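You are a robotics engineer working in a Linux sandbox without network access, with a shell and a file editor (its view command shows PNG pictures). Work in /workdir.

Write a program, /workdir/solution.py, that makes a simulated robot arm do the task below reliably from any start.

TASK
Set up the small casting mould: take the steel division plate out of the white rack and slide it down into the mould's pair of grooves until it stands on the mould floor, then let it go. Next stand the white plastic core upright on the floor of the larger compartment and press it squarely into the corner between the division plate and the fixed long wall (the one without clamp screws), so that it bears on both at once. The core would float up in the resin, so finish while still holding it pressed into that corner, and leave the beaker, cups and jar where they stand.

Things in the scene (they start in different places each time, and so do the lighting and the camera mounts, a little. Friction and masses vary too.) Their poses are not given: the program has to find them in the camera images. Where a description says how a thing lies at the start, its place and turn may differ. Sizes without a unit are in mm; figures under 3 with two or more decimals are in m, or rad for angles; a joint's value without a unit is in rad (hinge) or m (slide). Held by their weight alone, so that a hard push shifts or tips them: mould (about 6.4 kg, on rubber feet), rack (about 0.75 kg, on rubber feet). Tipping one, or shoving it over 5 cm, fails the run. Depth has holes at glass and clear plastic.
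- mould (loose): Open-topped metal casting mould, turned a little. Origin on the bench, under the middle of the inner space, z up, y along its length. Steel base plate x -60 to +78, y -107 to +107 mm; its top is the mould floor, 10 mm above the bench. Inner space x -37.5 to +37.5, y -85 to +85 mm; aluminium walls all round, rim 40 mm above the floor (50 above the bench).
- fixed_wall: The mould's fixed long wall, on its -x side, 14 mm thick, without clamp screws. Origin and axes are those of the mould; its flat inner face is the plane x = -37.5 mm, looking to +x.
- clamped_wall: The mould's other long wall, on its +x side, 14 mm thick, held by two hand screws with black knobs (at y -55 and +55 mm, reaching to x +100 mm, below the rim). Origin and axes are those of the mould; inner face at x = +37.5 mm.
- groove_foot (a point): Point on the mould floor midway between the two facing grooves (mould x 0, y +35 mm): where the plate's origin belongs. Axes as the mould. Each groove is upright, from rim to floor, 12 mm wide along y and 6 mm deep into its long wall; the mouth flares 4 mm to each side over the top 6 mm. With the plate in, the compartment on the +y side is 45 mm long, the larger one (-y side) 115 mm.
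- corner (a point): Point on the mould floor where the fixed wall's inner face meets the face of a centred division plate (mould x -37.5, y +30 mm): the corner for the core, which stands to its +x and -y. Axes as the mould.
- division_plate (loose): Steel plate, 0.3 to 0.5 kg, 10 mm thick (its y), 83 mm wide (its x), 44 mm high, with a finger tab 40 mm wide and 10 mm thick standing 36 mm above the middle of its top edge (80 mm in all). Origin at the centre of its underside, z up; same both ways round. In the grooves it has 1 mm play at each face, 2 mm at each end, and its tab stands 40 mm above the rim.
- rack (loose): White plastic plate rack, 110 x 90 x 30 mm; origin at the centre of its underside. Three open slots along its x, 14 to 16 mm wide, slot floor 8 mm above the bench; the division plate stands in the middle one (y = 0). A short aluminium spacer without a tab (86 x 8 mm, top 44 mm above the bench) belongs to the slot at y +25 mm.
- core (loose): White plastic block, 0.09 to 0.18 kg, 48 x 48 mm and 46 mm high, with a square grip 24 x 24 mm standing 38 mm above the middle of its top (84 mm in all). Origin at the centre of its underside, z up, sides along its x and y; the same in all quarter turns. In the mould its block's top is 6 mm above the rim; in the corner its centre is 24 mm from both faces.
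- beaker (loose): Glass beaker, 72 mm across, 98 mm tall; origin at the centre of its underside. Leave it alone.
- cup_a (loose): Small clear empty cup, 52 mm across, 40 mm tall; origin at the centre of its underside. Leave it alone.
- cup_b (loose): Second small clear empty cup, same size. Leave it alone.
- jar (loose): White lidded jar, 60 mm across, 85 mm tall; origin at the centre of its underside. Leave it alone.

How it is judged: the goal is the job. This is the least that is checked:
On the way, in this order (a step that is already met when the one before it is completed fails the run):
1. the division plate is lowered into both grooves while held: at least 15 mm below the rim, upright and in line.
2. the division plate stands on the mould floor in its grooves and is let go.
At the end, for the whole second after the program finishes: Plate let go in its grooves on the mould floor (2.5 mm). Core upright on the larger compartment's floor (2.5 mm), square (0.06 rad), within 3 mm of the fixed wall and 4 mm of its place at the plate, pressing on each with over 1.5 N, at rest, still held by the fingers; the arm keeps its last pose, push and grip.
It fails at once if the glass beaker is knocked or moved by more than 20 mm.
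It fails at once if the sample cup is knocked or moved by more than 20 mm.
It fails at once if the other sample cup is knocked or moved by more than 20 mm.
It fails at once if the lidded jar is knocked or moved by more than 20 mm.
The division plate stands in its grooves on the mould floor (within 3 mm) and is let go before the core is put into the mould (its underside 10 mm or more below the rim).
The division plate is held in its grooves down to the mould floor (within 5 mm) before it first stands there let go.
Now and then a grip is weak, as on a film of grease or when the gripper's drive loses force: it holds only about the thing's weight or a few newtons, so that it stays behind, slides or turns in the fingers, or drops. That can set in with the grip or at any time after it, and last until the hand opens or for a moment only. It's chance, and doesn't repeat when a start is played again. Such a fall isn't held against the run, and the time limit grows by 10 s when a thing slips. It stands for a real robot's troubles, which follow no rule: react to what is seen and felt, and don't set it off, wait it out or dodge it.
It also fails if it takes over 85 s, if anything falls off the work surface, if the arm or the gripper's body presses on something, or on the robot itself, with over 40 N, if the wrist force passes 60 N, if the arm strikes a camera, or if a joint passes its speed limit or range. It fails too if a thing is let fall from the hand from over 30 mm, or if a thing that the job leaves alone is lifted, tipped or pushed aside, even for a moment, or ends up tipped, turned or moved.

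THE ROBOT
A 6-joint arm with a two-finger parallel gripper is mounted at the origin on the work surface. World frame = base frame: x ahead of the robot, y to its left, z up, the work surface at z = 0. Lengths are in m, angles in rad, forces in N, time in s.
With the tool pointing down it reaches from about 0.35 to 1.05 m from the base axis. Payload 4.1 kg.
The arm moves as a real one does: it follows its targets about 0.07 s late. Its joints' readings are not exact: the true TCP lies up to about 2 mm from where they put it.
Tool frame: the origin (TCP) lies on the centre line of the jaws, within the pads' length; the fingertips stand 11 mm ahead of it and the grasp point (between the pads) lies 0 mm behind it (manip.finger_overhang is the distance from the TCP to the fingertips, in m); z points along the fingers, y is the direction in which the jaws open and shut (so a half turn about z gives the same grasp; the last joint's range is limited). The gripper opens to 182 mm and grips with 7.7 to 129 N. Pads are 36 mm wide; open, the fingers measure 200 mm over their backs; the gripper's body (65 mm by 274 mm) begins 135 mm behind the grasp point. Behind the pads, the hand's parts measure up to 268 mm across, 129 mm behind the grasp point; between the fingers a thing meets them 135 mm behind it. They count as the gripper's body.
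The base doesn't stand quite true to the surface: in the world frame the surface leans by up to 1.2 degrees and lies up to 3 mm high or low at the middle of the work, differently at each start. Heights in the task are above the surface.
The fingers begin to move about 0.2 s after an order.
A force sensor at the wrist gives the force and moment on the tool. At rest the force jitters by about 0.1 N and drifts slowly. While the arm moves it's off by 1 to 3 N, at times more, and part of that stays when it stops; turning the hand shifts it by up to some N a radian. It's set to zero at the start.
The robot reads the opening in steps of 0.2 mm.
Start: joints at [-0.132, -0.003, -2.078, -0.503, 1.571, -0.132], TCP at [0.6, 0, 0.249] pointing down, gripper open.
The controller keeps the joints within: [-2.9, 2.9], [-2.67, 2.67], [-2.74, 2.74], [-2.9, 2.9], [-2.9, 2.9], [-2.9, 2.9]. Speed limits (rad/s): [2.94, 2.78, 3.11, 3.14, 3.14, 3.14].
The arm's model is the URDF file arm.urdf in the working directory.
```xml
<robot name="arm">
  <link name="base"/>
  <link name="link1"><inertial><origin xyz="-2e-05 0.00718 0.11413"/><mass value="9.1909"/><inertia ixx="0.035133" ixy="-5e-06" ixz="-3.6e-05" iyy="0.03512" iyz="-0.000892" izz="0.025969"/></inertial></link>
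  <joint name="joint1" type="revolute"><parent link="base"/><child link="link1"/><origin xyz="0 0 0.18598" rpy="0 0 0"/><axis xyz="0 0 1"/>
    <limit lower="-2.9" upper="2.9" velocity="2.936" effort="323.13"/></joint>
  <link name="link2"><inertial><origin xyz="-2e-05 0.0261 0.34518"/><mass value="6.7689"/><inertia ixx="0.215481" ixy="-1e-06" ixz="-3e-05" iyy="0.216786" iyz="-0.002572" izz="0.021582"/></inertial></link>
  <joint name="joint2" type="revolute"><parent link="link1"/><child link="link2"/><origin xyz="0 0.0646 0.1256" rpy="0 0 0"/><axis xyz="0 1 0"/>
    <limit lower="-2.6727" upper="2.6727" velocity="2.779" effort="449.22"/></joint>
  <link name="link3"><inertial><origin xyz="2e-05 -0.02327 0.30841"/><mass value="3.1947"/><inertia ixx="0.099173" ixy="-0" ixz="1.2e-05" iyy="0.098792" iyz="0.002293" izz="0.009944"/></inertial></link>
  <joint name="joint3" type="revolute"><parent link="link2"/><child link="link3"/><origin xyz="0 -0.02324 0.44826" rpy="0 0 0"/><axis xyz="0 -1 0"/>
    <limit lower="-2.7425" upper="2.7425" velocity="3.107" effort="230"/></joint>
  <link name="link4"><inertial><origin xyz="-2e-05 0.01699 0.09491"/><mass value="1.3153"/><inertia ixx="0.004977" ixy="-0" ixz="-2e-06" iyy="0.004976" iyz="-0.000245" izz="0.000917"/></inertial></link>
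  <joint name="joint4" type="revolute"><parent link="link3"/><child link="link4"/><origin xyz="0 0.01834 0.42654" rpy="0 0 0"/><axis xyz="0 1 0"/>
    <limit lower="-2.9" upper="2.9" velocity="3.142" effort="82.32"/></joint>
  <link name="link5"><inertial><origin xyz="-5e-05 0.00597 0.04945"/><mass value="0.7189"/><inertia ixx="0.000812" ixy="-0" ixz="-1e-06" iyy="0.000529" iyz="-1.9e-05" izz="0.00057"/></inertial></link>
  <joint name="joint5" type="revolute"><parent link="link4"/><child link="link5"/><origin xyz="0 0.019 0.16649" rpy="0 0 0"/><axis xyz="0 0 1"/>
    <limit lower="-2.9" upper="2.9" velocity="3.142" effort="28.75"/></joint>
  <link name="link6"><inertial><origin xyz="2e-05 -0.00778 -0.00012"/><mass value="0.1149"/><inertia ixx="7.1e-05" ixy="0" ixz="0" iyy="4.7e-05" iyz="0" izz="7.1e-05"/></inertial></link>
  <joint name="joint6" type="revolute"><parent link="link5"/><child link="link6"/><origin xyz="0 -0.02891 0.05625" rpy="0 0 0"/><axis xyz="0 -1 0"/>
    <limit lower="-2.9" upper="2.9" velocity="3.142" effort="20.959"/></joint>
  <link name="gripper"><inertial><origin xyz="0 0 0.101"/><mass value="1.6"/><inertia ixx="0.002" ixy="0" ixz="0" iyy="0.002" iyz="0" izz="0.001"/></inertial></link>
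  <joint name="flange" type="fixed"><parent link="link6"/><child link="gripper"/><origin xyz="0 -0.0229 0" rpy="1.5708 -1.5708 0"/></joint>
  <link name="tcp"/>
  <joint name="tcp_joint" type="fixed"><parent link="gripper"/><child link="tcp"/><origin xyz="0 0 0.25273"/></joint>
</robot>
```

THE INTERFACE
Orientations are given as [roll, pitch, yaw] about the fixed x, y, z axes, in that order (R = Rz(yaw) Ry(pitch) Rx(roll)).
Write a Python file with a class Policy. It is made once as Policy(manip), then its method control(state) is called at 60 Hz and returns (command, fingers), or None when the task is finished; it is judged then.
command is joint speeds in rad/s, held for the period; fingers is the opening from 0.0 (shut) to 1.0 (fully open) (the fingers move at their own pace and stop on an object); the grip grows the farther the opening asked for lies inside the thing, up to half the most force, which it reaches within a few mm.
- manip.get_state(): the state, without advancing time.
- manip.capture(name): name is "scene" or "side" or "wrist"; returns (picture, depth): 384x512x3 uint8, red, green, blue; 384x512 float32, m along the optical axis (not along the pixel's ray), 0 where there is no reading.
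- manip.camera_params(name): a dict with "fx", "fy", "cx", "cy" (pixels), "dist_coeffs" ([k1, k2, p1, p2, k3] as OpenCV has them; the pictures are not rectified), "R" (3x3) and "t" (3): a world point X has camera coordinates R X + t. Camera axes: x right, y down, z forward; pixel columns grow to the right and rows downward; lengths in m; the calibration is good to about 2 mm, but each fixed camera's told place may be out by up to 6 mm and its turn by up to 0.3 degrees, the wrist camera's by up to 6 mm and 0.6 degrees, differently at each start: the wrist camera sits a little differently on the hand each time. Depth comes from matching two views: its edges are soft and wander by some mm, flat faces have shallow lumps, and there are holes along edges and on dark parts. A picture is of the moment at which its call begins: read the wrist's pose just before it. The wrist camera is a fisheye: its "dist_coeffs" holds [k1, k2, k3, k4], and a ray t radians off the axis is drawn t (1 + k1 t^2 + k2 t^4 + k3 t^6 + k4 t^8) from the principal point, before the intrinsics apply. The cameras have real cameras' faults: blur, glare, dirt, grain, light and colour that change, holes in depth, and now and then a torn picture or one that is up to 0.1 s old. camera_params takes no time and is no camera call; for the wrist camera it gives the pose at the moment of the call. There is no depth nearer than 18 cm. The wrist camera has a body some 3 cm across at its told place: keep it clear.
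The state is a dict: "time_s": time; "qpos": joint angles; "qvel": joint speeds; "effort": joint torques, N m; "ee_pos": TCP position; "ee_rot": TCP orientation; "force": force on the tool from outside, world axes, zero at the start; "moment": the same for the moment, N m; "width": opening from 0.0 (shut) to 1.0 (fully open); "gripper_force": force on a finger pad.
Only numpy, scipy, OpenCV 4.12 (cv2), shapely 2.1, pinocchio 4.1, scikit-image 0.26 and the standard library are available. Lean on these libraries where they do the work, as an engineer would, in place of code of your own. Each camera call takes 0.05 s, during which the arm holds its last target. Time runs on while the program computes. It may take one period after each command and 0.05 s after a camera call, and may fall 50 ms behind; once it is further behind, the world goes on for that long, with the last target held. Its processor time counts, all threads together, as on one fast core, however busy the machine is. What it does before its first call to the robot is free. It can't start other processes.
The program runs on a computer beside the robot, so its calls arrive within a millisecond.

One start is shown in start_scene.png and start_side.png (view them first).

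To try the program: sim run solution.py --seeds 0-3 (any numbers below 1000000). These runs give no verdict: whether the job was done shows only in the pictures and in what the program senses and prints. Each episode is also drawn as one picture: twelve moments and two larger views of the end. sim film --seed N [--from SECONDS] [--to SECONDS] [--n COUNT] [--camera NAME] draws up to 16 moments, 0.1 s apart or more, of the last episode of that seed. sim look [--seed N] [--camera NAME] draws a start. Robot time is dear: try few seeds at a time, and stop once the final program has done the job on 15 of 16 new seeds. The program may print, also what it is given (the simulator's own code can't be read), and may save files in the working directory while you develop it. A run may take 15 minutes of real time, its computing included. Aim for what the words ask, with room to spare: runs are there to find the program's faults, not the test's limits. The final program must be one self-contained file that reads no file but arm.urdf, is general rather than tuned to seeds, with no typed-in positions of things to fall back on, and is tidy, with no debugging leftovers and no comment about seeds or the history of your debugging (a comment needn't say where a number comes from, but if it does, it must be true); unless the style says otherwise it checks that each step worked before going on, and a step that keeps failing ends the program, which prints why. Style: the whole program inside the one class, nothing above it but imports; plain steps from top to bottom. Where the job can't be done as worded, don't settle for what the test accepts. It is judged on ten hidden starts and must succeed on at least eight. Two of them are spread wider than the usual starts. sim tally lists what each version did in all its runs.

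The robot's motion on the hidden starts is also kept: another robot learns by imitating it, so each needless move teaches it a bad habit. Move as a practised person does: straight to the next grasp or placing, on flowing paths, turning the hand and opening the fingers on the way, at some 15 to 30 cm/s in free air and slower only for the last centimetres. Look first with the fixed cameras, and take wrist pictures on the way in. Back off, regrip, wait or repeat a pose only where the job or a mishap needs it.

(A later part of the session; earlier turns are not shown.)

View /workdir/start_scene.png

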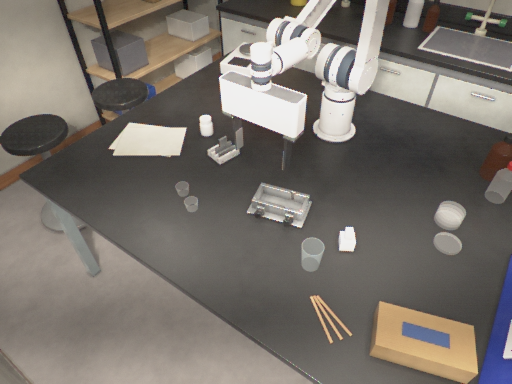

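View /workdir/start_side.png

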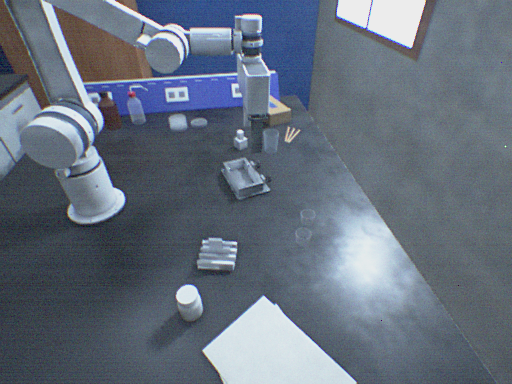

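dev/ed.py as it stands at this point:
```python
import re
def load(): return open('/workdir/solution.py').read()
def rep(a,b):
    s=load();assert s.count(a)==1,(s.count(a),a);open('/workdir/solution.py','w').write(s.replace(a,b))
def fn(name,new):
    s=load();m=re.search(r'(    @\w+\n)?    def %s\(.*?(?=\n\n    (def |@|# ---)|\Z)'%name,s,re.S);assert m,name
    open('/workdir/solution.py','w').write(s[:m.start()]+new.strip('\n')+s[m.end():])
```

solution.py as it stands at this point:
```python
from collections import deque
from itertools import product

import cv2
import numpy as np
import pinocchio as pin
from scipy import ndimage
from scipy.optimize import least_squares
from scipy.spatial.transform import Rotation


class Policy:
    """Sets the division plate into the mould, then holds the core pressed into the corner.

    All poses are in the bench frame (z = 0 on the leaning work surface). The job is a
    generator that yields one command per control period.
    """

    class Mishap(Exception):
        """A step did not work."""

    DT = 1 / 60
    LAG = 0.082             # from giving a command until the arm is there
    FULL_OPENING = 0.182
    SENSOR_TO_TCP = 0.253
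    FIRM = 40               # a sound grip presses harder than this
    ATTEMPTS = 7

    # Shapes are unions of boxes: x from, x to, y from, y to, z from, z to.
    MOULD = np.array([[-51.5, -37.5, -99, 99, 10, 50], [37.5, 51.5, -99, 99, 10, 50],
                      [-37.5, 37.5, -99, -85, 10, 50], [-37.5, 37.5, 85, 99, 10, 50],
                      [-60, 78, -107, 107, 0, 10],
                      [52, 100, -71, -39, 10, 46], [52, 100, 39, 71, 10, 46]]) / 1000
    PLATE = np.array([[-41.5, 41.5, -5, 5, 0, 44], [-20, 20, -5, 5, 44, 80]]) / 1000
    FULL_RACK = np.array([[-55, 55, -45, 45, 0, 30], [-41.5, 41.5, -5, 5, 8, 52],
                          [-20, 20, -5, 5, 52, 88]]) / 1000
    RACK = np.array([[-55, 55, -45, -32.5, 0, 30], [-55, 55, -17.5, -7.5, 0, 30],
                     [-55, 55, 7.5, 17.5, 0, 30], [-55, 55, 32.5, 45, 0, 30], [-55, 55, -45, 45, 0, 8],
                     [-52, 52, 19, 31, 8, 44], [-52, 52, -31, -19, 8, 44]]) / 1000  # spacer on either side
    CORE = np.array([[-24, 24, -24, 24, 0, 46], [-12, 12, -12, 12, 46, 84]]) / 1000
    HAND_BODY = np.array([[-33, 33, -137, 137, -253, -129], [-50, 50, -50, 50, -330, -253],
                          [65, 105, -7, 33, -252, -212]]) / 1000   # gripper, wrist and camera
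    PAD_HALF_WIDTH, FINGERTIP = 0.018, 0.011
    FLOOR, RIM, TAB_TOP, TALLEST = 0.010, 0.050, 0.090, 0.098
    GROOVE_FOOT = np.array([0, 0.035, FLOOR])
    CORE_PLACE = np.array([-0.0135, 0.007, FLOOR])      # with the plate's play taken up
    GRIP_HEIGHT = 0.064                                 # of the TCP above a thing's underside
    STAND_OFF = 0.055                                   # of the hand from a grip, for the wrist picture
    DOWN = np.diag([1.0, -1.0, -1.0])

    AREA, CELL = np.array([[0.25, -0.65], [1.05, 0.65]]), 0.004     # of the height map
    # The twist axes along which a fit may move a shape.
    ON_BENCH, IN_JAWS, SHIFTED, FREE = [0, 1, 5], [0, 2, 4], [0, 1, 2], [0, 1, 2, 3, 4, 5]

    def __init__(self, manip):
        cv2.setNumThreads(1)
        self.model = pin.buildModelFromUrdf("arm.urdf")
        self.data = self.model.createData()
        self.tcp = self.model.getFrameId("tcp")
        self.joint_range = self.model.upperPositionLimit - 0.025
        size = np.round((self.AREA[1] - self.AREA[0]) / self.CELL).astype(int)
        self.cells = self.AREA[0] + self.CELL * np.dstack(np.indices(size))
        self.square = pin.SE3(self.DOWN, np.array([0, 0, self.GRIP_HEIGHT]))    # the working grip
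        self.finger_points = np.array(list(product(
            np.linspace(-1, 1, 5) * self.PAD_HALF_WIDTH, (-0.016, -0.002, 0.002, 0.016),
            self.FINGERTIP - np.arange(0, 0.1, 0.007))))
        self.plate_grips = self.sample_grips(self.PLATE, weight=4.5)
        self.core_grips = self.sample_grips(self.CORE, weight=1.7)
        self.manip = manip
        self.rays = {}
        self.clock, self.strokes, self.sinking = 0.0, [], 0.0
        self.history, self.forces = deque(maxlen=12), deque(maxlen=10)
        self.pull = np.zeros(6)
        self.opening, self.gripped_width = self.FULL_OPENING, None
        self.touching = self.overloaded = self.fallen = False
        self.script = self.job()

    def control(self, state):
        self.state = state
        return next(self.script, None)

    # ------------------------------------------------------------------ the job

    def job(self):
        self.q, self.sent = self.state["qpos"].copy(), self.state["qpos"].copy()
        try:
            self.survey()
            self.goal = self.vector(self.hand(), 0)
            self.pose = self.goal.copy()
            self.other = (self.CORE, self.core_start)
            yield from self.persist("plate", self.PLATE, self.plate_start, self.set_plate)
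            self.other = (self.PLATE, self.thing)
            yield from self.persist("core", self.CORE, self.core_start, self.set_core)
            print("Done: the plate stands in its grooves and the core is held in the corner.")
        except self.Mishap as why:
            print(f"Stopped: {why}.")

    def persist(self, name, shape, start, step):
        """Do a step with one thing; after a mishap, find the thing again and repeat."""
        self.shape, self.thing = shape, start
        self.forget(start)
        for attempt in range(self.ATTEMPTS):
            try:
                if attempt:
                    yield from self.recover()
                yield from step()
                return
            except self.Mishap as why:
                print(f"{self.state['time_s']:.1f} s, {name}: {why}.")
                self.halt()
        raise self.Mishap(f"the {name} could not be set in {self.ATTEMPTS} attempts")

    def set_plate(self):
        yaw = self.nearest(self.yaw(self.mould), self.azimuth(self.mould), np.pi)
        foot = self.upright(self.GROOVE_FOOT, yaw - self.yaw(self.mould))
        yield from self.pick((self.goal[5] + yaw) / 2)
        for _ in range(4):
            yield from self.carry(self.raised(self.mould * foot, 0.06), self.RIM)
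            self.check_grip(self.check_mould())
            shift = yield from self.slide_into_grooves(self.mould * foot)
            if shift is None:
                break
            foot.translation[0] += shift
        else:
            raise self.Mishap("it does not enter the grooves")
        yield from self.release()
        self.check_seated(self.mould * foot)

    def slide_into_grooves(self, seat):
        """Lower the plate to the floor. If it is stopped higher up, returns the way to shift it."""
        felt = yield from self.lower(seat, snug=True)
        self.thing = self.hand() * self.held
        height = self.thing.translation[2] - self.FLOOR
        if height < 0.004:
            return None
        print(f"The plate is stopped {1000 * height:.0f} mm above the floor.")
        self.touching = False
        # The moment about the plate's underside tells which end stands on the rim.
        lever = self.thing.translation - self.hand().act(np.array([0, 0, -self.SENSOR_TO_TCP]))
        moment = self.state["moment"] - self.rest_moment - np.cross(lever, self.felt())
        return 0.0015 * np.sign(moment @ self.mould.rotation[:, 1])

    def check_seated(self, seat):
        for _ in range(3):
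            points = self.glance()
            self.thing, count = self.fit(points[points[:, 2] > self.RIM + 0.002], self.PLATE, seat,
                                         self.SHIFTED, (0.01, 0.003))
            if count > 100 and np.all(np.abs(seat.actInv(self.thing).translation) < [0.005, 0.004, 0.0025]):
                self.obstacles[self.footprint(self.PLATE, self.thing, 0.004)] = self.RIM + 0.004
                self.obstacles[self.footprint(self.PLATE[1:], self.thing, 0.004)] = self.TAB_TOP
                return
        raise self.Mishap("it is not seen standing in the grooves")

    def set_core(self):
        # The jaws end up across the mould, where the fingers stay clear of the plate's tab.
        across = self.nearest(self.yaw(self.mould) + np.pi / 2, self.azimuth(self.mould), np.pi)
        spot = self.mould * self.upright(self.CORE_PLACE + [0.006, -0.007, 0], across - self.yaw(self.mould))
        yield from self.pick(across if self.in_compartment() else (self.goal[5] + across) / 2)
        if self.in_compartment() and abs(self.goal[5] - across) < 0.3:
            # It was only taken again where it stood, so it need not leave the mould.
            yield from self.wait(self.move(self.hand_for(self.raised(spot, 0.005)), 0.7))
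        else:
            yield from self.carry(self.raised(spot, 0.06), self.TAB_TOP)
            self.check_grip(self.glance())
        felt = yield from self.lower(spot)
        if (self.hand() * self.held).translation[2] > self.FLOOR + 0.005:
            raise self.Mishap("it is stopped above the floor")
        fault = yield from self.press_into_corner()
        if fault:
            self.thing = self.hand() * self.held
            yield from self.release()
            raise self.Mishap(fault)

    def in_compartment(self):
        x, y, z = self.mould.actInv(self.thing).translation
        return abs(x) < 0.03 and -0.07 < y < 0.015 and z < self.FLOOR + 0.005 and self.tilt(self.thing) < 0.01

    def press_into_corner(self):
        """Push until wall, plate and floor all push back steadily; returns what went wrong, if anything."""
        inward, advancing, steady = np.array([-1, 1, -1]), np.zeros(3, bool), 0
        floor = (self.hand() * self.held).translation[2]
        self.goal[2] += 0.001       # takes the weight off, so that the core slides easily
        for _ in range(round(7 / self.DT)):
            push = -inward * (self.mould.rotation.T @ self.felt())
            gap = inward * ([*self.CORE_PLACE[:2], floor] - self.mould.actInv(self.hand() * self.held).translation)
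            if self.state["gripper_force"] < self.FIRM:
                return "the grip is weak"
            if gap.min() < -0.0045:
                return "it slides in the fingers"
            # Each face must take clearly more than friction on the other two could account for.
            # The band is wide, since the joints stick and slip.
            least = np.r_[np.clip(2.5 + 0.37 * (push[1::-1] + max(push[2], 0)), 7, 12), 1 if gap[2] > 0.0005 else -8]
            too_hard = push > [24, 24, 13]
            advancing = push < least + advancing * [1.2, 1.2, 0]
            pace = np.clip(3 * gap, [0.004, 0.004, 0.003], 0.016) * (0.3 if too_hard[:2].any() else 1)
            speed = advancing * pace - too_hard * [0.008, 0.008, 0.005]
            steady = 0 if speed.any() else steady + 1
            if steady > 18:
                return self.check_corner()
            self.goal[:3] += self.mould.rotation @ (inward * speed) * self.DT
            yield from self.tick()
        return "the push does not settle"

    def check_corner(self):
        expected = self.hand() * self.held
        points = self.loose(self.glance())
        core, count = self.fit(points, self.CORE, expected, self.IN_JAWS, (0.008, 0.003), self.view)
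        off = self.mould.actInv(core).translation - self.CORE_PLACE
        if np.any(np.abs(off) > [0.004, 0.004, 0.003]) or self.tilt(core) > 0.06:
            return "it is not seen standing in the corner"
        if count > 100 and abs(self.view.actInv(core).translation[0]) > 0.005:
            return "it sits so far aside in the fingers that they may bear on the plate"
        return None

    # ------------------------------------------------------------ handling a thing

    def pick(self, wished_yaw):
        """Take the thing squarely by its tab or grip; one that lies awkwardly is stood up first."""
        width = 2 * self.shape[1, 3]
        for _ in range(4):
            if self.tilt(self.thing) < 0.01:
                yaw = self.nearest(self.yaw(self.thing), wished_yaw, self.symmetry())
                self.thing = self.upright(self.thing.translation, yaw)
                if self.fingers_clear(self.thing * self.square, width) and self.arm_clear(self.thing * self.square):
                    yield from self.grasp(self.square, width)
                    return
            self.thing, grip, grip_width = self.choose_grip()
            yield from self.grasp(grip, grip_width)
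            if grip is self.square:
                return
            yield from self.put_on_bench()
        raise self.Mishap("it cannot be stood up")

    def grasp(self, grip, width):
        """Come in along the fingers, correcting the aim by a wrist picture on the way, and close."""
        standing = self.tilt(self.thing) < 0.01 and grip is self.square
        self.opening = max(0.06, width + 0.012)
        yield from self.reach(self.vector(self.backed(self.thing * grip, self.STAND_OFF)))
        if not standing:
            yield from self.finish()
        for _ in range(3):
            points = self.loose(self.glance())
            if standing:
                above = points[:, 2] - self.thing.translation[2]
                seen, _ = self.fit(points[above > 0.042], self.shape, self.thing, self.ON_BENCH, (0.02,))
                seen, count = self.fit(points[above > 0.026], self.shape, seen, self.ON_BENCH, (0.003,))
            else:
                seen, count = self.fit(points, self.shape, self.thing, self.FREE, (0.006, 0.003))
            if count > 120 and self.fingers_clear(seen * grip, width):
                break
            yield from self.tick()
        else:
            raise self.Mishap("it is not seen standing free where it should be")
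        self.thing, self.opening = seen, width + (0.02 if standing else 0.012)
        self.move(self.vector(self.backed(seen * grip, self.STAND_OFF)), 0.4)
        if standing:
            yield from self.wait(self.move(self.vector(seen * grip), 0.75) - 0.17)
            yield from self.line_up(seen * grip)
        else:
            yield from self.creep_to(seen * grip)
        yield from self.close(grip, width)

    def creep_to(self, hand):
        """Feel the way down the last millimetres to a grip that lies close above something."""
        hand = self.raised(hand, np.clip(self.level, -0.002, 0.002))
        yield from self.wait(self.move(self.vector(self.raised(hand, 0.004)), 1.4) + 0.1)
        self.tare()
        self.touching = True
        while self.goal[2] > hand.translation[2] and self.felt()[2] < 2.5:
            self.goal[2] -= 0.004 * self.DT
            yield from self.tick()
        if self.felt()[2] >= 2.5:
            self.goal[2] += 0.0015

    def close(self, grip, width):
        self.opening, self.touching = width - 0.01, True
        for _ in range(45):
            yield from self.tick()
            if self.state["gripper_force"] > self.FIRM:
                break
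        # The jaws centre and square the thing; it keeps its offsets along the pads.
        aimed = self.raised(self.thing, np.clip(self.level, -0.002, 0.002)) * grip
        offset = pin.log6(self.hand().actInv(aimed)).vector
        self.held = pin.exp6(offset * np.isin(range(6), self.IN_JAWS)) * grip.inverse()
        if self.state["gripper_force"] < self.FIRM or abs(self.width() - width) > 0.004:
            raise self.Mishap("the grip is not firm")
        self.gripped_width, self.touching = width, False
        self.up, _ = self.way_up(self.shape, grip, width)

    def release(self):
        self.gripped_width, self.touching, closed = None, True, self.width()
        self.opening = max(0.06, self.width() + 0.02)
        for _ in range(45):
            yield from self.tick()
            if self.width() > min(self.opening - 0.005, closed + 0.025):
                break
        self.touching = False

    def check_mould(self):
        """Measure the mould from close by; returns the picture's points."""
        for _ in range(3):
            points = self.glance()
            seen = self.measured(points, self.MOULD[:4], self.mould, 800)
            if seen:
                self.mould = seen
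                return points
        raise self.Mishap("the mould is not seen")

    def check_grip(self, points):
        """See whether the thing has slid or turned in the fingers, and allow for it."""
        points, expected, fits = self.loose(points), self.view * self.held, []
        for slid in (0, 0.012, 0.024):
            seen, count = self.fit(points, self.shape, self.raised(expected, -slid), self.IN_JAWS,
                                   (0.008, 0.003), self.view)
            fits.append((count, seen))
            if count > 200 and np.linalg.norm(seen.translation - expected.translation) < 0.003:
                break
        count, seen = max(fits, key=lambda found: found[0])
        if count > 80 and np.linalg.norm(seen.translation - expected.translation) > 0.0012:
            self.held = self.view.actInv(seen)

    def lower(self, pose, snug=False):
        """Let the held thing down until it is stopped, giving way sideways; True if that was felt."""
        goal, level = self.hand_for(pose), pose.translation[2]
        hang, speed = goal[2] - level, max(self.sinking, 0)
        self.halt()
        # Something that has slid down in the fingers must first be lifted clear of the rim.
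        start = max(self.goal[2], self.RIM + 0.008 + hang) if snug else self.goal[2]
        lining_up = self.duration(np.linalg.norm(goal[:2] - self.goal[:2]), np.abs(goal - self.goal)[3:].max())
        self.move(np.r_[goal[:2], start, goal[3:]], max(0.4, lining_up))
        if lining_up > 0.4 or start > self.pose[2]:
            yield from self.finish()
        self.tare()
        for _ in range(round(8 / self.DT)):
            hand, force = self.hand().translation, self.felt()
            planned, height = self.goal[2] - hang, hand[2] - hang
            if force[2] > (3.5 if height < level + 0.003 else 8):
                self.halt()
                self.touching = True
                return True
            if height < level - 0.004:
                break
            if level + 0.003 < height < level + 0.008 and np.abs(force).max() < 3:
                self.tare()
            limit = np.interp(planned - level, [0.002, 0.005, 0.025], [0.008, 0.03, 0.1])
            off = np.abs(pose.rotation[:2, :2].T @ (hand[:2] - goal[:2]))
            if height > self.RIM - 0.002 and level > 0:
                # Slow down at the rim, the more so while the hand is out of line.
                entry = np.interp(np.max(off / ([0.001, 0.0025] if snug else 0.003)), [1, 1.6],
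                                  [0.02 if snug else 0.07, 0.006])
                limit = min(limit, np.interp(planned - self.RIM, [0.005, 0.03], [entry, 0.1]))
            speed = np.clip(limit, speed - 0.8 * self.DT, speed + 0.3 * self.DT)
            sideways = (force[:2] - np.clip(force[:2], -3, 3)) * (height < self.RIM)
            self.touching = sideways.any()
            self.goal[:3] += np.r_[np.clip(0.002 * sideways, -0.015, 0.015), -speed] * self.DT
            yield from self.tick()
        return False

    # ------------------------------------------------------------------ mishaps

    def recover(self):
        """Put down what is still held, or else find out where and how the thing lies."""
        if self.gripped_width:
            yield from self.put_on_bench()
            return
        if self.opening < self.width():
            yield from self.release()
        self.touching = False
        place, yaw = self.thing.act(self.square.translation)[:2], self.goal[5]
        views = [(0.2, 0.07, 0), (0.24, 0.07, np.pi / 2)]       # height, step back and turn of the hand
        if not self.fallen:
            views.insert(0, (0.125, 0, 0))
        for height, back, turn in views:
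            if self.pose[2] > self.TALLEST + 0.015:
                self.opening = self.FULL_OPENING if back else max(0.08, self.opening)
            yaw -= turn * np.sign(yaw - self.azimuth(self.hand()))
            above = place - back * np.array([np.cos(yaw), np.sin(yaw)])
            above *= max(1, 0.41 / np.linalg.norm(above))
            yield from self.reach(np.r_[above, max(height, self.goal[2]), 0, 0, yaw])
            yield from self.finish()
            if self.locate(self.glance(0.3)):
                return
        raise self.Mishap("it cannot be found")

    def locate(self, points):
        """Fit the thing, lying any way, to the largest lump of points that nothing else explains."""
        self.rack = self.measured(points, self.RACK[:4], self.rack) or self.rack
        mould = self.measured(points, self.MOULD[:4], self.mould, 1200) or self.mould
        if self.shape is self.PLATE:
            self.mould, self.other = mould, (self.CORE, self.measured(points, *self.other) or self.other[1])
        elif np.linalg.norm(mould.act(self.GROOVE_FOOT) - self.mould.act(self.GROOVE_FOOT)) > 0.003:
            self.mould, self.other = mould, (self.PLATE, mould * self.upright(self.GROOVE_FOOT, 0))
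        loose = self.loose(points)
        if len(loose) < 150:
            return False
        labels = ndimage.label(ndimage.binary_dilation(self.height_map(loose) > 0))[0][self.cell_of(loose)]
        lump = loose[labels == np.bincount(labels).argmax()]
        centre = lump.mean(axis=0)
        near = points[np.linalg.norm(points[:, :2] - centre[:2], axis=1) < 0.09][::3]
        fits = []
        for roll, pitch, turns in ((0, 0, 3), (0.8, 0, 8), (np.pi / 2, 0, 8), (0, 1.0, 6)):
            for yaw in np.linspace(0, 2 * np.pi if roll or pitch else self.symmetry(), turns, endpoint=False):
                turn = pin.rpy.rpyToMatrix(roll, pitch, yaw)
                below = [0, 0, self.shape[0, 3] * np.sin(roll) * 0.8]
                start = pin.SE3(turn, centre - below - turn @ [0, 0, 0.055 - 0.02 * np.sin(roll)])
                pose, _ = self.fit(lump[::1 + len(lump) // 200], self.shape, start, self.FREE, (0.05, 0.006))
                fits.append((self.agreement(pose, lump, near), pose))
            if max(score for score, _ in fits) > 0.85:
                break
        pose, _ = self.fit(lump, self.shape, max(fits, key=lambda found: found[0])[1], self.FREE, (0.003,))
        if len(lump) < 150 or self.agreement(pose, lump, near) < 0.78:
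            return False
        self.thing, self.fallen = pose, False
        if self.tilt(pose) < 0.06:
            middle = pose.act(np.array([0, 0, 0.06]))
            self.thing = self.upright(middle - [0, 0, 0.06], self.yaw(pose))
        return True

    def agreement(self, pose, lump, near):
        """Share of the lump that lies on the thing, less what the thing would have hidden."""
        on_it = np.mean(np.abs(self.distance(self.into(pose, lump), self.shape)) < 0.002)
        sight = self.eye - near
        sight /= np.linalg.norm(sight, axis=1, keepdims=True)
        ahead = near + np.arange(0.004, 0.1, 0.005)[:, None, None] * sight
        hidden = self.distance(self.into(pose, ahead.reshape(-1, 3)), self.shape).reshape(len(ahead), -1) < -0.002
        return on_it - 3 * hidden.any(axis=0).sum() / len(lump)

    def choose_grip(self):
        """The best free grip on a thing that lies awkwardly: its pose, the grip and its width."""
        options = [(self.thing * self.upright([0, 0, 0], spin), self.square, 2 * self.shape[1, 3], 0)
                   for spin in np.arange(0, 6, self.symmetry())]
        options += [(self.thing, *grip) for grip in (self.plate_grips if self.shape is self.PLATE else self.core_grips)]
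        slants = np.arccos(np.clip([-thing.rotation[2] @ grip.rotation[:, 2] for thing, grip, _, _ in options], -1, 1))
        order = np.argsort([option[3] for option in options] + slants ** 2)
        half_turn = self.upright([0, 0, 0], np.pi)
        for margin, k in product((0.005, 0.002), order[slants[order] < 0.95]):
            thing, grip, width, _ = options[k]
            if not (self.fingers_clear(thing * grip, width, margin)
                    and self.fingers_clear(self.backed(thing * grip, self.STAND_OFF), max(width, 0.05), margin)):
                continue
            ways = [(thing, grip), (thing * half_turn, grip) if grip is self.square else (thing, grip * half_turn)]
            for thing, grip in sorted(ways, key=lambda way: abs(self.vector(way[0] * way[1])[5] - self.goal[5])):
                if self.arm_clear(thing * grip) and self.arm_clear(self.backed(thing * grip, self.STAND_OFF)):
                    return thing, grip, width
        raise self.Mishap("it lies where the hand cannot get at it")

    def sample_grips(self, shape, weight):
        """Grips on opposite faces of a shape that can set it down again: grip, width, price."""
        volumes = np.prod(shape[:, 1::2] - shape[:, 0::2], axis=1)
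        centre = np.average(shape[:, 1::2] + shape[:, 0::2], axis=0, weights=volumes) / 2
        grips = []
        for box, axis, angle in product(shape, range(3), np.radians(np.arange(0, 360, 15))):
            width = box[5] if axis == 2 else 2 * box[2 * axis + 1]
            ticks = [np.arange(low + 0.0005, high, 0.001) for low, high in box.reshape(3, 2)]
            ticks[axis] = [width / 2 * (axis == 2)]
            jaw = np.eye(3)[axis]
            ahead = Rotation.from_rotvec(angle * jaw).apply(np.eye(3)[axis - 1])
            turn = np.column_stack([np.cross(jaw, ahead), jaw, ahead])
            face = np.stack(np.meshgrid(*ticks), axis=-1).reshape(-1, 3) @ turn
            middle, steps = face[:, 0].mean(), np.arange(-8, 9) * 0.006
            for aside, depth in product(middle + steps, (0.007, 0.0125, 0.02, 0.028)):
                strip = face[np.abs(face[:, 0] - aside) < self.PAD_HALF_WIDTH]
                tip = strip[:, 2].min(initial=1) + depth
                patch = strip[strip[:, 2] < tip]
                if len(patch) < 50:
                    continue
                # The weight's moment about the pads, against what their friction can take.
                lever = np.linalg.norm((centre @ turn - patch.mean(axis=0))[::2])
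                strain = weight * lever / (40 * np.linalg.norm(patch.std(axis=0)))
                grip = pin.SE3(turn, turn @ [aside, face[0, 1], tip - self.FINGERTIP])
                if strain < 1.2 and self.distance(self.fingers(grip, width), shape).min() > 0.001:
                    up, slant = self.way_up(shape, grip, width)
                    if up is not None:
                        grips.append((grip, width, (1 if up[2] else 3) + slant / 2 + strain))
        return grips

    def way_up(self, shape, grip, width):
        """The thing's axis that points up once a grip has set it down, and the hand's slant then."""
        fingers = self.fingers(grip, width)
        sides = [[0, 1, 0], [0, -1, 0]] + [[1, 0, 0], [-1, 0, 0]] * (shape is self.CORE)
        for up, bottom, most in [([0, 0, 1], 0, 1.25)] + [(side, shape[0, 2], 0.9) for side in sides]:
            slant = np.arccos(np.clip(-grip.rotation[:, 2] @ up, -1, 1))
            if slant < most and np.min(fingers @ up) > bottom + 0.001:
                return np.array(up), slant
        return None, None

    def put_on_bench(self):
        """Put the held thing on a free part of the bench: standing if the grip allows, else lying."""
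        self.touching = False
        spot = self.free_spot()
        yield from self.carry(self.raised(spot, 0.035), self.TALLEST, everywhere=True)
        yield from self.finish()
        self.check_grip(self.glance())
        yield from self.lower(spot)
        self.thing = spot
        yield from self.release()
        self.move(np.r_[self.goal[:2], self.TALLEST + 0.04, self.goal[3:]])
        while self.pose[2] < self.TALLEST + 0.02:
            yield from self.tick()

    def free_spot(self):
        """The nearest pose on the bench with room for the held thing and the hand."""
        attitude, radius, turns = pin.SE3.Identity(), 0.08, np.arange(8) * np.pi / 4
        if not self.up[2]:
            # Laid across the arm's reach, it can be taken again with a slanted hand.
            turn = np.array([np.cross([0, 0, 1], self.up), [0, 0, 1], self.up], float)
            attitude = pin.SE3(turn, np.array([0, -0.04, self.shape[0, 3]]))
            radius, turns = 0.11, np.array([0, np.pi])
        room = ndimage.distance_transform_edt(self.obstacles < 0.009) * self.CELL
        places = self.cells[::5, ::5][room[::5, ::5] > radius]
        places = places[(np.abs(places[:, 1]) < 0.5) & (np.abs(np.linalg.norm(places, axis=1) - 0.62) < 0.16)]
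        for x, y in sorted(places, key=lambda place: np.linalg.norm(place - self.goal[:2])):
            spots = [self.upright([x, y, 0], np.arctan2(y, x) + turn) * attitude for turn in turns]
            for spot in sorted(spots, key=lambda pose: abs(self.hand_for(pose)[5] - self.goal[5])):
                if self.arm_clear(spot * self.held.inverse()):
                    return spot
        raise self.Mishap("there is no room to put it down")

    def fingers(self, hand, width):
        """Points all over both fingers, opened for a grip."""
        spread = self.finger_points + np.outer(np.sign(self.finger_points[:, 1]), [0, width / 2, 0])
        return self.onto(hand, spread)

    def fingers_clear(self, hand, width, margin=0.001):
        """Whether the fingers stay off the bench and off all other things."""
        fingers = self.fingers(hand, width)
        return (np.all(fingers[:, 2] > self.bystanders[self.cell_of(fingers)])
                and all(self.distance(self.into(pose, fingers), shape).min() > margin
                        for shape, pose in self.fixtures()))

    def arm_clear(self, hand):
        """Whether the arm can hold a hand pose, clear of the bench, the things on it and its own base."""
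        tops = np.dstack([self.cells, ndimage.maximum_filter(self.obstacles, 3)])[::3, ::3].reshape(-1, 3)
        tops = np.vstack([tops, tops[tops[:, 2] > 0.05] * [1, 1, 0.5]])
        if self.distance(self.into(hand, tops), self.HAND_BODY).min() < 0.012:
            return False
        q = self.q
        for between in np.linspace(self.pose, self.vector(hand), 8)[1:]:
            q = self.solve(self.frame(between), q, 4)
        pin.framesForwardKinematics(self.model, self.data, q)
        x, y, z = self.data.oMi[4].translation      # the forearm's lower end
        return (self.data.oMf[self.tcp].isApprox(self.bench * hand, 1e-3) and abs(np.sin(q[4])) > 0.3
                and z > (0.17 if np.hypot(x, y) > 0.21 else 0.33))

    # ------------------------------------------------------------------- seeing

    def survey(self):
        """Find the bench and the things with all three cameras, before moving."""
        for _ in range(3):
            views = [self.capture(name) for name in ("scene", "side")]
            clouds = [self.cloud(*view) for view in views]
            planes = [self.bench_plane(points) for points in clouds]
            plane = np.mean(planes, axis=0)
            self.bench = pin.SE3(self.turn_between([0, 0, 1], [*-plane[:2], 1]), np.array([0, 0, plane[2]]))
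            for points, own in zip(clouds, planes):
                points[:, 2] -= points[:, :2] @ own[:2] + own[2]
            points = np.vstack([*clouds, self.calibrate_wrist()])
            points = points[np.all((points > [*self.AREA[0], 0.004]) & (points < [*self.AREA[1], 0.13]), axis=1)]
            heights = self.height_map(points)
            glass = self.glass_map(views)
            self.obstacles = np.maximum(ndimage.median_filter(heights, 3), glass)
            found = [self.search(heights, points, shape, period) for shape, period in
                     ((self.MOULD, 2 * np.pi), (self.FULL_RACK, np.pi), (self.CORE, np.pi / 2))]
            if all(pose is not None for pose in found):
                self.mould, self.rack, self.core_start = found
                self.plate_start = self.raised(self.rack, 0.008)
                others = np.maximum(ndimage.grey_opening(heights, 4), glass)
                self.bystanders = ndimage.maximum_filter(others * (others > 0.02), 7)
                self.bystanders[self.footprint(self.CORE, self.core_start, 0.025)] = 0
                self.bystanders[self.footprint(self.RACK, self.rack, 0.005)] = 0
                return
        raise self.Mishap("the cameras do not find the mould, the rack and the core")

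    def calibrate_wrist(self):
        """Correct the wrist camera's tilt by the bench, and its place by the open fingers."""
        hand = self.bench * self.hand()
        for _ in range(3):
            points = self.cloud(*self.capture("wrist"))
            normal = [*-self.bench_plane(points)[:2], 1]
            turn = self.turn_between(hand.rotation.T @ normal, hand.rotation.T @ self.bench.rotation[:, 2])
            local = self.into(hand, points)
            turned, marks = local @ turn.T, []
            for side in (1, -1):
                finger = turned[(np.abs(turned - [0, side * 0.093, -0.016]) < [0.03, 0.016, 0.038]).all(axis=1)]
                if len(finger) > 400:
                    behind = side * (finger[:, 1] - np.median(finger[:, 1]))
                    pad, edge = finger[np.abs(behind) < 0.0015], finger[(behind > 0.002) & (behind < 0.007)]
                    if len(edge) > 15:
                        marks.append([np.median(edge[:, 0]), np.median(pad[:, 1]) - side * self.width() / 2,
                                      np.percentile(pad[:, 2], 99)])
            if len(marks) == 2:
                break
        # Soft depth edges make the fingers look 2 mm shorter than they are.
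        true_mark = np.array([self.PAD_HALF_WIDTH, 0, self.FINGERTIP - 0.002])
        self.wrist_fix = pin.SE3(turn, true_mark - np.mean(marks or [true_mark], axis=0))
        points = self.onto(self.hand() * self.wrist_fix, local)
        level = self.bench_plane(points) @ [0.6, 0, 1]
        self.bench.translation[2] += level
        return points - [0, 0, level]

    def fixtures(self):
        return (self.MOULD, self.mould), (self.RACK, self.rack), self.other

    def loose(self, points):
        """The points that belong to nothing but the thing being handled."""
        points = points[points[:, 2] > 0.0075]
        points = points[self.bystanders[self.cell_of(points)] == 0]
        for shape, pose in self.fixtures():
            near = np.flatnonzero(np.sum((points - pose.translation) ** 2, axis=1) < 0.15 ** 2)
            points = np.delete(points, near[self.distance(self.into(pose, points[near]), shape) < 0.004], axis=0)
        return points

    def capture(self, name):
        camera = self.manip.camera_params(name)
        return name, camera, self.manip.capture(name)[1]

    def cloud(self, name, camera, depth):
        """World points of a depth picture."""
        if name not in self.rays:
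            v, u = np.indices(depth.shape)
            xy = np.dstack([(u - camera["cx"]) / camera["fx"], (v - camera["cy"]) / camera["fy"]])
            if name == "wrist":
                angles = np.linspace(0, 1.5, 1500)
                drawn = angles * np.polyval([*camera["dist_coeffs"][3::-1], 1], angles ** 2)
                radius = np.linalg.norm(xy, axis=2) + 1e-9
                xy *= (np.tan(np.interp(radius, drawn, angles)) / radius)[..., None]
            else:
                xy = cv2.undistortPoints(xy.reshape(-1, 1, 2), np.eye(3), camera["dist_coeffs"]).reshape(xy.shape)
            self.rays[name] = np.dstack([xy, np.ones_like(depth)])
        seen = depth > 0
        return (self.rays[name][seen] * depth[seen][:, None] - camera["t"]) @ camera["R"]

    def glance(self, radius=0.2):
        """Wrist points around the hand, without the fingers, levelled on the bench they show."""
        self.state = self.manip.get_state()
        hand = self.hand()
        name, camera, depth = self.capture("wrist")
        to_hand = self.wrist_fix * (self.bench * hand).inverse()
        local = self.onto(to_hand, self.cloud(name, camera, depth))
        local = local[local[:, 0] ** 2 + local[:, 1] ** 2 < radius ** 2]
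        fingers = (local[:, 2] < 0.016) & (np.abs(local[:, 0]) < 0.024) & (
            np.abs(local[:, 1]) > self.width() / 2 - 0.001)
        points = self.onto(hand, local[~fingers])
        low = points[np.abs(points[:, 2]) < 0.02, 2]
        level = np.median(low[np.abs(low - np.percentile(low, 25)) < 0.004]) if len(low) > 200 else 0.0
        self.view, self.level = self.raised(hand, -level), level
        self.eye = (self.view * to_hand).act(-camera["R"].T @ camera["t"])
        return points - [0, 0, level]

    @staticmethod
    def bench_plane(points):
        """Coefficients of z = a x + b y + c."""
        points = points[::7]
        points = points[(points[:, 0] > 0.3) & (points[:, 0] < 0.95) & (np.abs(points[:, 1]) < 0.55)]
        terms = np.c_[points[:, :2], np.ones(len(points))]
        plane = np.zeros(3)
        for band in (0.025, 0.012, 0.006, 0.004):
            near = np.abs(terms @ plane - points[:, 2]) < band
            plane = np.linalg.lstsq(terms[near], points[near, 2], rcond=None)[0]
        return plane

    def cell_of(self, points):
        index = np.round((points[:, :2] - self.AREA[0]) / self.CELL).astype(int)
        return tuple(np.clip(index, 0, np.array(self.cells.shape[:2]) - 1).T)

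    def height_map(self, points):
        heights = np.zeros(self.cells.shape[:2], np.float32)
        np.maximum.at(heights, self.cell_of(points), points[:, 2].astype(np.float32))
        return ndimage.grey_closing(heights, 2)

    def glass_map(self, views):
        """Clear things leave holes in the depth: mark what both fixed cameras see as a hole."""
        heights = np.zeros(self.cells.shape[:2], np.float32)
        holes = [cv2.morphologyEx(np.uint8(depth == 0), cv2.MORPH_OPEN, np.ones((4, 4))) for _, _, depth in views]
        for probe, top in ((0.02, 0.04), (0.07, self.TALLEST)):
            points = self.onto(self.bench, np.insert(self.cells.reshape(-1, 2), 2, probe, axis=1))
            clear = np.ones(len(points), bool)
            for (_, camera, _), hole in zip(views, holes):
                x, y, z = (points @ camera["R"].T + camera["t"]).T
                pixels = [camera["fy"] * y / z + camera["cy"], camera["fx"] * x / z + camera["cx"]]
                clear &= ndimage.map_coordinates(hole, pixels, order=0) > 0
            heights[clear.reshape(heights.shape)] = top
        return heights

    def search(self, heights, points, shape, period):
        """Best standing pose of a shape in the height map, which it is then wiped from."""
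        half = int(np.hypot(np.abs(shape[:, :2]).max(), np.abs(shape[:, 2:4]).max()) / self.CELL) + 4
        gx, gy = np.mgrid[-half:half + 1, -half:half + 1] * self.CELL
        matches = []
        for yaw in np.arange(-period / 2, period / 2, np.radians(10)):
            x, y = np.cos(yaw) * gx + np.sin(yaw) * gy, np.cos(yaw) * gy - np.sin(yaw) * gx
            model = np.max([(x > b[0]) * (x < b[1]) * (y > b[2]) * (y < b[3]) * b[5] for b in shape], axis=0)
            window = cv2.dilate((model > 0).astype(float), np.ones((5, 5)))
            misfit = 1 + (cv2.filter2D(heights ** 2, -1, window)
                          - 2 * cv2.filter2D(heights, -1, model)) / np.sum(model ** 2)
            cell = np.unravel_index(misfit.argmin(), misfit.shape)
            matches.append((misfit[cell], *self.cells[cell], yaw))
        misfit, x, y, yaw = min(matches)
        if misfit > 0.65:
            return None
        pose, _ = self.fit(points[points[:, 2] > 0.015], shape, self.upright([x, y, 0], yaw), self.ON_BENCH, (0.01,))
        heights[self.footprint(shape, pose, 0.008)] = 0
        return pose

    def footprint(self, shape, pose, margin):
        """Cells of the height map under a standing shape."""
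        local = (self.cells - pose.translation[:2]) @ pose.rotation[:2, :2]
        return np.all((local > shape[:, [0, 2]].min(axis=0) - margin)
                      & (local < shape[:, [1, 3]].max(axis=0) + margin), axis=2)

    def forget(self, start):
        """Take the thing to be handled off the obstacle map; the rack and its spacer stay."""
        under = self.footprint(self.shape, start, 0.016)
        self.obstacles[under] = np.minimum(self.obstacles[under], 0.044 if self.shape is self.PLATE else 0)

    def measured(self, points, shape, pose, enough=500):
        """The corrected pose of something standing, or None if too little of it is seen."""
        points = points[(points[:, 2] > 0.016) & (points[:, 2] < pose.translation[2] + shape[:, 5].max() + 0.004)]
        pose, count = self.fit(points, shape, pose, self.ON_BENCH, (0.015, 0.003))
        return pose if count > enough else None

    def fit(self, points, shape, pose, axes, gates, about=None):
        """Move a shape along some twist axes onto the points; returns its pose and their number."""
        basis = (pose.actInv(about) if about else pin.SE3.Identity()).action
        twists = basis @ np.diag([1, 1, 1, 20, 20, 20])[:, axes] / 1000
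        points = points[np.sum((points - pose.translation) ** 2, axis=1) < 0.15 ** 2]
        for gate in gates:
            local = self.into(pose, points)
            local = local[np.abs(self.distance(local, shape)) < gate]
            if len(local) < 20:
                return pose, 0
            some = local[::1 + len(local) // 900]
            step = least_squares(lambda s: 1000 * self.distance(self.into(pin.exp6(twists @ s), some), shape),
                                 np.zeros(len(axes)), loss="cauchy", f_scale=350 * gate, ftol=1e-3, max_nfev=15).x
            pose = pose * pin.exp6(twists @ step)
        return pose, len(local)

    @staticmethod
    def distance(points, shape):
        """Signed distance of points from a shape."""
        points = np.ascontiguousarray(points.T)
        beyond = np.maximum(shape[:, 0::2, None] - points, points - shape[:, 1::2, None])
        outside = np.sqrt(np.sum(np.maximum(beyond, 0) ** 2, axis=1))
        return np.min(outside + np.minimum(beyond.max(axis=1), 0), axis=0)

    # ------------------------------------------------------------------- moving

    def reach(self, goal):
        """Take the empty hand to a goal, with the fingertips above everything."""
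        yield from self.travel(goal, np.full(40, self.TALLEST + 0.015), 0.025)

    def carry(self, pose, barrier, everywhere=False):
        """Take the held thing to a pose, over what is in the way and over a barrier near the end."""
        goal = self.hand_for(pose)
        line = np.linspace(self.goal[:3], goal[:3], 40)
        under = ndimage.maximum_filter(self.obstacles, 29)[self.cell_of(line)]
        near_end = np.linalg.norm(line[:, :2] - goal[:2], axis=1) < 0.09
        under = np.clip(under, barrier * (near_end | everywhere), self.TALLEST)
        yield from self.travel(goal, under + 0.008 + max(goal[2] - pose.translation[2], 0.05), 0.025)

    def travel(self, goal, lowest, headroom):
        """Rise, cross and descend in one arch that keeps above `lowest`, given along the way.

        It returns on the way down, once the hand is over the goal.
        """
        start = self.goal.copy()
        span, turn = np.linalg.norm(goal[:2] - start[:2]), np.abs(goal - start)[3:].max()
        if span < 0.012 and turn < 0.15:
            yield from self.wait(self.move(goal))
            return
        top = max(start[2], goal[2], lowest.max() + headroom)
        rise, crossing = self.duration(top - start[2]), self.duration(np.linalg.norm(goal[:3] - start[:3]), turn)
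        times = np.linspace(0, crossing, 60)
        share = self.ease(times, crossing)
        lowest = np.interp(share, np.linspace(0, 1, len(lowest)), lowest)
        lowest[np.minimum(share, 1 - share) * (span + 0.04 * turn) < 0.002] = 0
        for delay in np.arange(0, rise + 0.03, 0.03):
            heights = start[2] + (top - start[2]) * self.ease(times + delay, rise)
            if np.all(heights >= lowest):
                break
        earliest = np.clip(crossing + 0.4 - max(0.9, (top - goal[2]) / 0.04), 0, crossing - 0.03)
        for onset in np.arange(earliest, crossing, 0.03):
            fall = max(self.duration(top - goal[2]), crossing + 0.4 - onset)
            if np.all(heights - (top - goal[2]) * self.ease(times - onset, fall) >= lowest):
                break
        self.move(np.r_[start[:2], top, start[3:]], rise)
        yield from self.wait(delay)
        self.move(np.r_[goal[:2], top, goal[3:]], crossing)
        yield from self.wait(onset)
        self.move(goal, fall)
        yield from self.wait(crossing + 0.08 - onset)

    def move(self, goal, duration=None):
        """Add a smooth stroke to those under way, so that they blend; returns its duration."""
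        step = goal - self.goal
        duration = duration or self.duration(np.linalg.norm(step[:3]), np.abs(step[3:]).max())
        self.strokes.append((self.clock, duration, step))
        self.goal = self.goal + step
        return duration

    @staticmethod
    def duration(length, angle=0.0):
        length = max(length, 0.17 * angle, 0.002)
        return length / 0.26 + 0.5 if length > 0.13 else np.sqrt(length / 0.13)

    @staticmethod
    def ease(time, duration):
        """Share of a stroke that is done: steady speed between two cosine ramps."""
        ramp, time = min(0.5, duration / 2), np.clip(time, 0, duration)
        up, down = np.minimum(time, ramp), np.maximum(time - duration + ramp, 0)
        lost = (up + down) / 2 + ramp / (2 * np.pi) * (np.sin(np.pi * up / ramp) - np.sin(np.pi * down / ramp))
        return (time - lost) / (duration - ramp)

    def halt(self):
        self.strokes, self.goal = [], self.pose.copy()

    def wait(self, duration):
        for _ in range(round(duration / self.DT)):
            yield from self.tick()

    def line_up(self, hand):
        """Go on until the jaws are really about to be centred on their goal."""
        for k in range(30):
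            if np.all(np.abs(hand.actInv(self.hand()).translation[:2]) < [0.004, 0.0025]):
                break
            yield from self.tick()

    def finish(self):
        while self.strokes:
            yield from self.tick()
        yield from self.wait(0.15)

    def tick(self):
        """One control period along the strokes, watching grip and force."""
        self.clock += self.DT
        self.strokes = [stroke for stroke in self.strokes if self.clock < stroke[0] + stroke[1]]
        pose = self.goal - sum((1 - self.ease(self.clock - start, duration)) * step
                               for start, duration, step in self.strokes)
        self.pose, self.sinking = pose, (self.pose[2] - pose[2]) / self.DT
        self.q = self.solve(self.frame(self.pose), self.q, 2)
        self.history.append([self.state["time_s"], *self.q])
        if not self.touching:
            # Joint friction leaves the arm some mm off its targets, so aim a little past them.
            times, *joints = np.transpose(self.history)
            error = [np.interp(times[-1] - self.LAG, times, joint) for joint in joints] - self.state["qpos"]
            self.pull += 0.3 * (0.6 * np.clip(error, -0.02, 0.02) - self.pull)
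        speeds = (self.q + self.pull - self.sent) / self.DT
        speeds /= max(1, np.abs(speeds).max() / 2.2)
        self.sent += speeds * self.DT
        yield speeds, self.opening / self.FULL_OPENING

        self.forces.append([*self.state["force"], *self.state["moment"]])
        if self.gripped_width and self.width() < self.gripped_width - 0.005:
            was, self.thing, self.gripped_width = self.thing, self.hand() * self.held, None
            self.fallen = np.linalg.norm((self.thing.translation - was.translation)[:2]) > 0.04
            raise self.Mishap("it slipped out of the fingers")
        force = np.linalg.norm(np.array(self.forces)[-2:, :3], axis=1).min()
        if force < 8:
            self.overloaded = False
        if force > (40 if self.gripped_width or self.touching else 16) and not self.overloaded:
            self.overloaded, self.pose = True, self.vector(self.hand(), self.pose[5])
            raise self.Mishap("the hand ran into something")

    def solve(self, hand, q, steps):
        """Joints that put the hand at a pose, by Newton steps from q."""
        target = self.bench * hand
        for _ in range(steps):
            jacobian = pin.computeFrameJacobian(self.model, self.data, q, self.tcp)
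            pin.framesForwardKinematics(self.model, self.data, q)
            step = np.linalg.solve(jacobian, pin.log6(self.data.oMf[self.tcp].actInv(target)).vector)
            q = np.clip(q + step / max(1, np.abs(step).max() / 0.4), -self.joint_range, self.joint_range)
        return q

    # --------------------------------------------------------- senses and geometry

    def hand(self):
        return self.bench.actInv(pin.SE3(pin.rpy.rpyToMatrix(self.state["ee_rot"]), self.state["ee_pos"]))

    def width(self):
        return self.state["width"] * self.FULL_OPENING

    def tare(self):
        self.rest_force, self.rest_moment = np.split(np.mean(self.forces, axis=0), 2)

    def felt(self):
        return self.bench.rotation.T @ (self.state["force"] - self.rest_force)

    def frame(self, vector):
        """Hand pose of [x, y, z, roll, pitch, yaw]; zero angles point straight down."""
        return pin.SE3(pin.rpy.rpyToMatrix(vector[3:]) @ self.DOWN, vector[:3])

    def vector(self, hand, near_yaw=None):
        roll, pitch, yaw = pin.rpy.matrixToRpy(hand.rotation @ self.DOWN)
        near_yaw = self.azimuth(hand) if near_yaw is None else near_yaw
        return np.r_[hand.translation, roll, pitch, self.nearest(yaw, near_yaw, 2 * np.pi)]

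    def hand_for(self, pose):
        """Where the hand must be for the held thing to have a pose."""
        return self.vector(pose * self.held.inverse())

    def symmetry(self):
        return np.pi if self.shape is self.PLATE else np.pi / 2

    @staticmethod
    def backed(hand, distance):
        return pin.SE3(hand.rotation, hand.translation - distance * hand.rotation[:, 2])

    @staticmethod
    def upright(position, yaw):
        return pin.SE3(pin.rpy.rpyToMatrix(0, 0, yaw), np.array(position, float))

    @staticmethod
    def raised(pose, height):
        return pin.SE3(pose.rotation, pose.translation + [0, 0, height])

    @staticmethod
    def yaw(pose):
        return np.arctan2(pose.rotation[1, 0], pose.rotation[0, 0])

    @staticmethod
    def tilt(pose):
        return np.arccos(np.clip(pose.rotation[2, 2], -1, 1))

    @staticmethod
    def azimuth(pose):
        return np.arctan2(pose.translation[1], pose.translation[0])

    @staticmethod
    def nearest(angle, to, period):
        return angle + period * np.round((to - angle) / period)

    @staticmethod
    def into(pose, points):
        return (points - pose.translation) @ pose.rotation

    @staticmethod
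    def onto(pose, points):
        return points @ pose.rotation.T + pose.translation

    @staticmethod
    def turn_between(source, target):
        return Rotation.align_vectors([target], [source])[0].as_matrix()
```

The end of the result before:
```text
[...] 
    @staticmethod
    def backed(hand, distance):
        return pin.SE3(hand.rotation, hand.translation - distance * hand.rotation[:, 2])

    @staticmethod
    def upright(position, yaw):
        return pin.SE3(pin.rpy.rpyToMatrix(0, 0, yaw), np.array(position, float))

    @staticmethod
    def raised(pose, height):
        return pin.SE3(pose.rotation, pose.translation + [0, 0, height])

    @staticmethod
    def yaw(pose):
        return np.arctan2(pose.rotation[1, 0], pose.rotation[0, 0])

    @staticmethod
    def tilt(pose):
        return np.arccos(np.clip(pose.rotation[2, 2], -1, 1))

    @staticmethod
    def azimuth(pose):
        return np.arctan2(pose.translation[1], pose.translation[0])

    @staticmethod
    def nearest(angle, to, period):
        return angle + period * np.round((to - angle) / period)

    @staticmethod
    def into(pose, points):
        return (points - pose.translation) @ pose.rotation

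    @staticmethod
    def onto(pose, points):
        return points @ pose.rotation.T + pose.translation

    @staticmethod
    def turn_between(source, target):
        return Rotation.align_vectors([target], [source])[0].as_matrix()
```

```bash
cd /workdir/dev; cat > e13.py <<'E'
from ed import *
rep('felt = yield from self.lower(seat, snug=True)','yield from self.lower(seat, snug=True)')
rep('felt = yield from self.lower(spot)','yield from self.lower(spot)')
rep('giving way sideways; True if that was felt."""','giving way sideways; `snug` for the grooves."""')
rep('''                self.touching = True
                return True
            if height < level - 0.004:
                break
''','''                self.touching = True
                return
            if height < level - 0.004:
                return      # a weak grip lets the thing slide up in the fingers, unfelt
''')
rep('''            yield from self.tick()
        return False
''','''            yield from self.tick()
''')
rep('for k in range(30):','for _ in range(30):')
rep('# Soft depth edges make the fingers look 2 mm shorter than they are.','# Front edge, middle and tip of the pads; 2 mm are allowed for the soft edge of the depth at the tip.')
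rep('# takes the weight off, so that the core slides easily','# eases the push on the floor for the slide')
rep('''            print("Done: the plate stands in its grooves and the core is held in the corner.")''','''            wall, plate, _ = np.abs(self.mould.rotation.T @ self.felt())
            print(f"Done: the core is held with {wall:.0f} N towards the wall and {plate:.0f} N towards the plate.")''')
rep('''        self.rays = {}
        self.clock, self.strokes, self.sinking = 0.0, [], 0.0
        self.history, self.forces = deque(maxlen=12), deque(maxlen=10)
        self.pull = np.zeros(6)
        self.opening, self.gripped_width = self.FULL_OPENING, None
        self.touching = self.overloaded = self.fallen = False
''','''        self.rays = {}
        self.clock, self.strokes, self.sinking = 0.0, [], 0.0
        self.history, self.forces = deque(maxlen=12), deque(maxlen=10)
        self.pull = np.zeros(6)
        self.opening = self.FULL_OPENING
        self.shape = self.thing = None      # shape and last known pose of the thing being handled
        self.other = None                   # shape and pose of the other one
        self.held = None                    # pose of the thing in the hand
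        self.gripped_width = None           # set only while it is held
        self.touching = self.overloaded = self.fallen = False
''')
rep('''        self.shape, self.thing = shape, start
''','''        self.shape, self.thing, self.fallen = shape, start, False
''')
E
python3 e13.py; cd ..; awk 'length>120' solution.py; sim run solution.py --seeds 100-107 | grep -v drawn
```

```text
seed 100: ran (19.17 s, 0.42 s of it while the program computed)
  peaks (forces smoothed over 0.04 s; joint_speed as a share of its limit): {'wrist_N': 25.49, 'joint_speed': 0.35}
  printed:
    Done: the core is held with 22 N towards the wall and 11 N towards the plate.
seed 101: ran (16.82 s, 0.47 s of it while the program computed)
  peaks (forces smoothed over 0.04 s; joint_speed as a share of its limit): {'wrist_N': 16.53, 'joint_speed': 0.36}
  printed:
    Done: the core is held with 10 N towards the wall and 12 N towards the plate.
seed 102: ran (24.72 s, 0.3 s of it while the program computed)
  peaks (forces smoothed over 0.04 s; joint_speed as a share of its limit): {'wrist_N': 15.95, 'joint_speed': 0.56}
  printed:
    14.4 s, core: the grip is weak.
    18.1 s, core: the grip is weak.
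    Done: the core is held with 13 N towards the wall and 9 N towards the plate.
seed 103: ran (15.62 s, 0.39 s of it while the program computed)
  peaks (forces smoothed over 0.04 s; joint_speed as a share of its limit): {'wrist_N': 17.23, 'joint_speed': 0.6}
  printed:
    Done: the core is held with 11 N towards the wall and 11 N towards the plate.
seed 104: ran (17.02 s, 0.47 s of it while the program computed)
  peaks (forces smoothed over 0.04 s; joint_speed as a share of its limit): {'wrist_N': 25.81, 'joint_speed': 0.39}
  printed:
    Done: the core is held with 22 N towards the wall and 13 N towards the plate.
seed 105: ran (19.01 s, 0.47 s of it while the program computed)
  peaks (forces smoothed over 0.04 s; joint_speed as a share of its limit): {'wrist_N': 15.51, 'joint_speed': 0.32}
  printed:
    Done: the core is held with 12 N towards the wall and 9 N towards the plate.
seed 106: ran (17.82 s, 0.34 s of it while the program computed)
  peaks (forces smoothed over 0.04 s; joint_speed as a share of its limit): {'wrist_N': 17.11, 'joint_speed': 0.33}
  printed:
    Done: the core is held with 11 N towards the wall and 9 N towards the plate.
seed 107: ran (19.49 s, 0.38 s of it while the program computed)
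  peaks (forces smoothed over 0.04 s; joint_speed as a share of its limit): {'wrist_N': 18.62, 'joint_speed': 0.25}
  printed:
    Done: the core is held with 10 N towards the wall and 8 N towards the plate.
8 run
```

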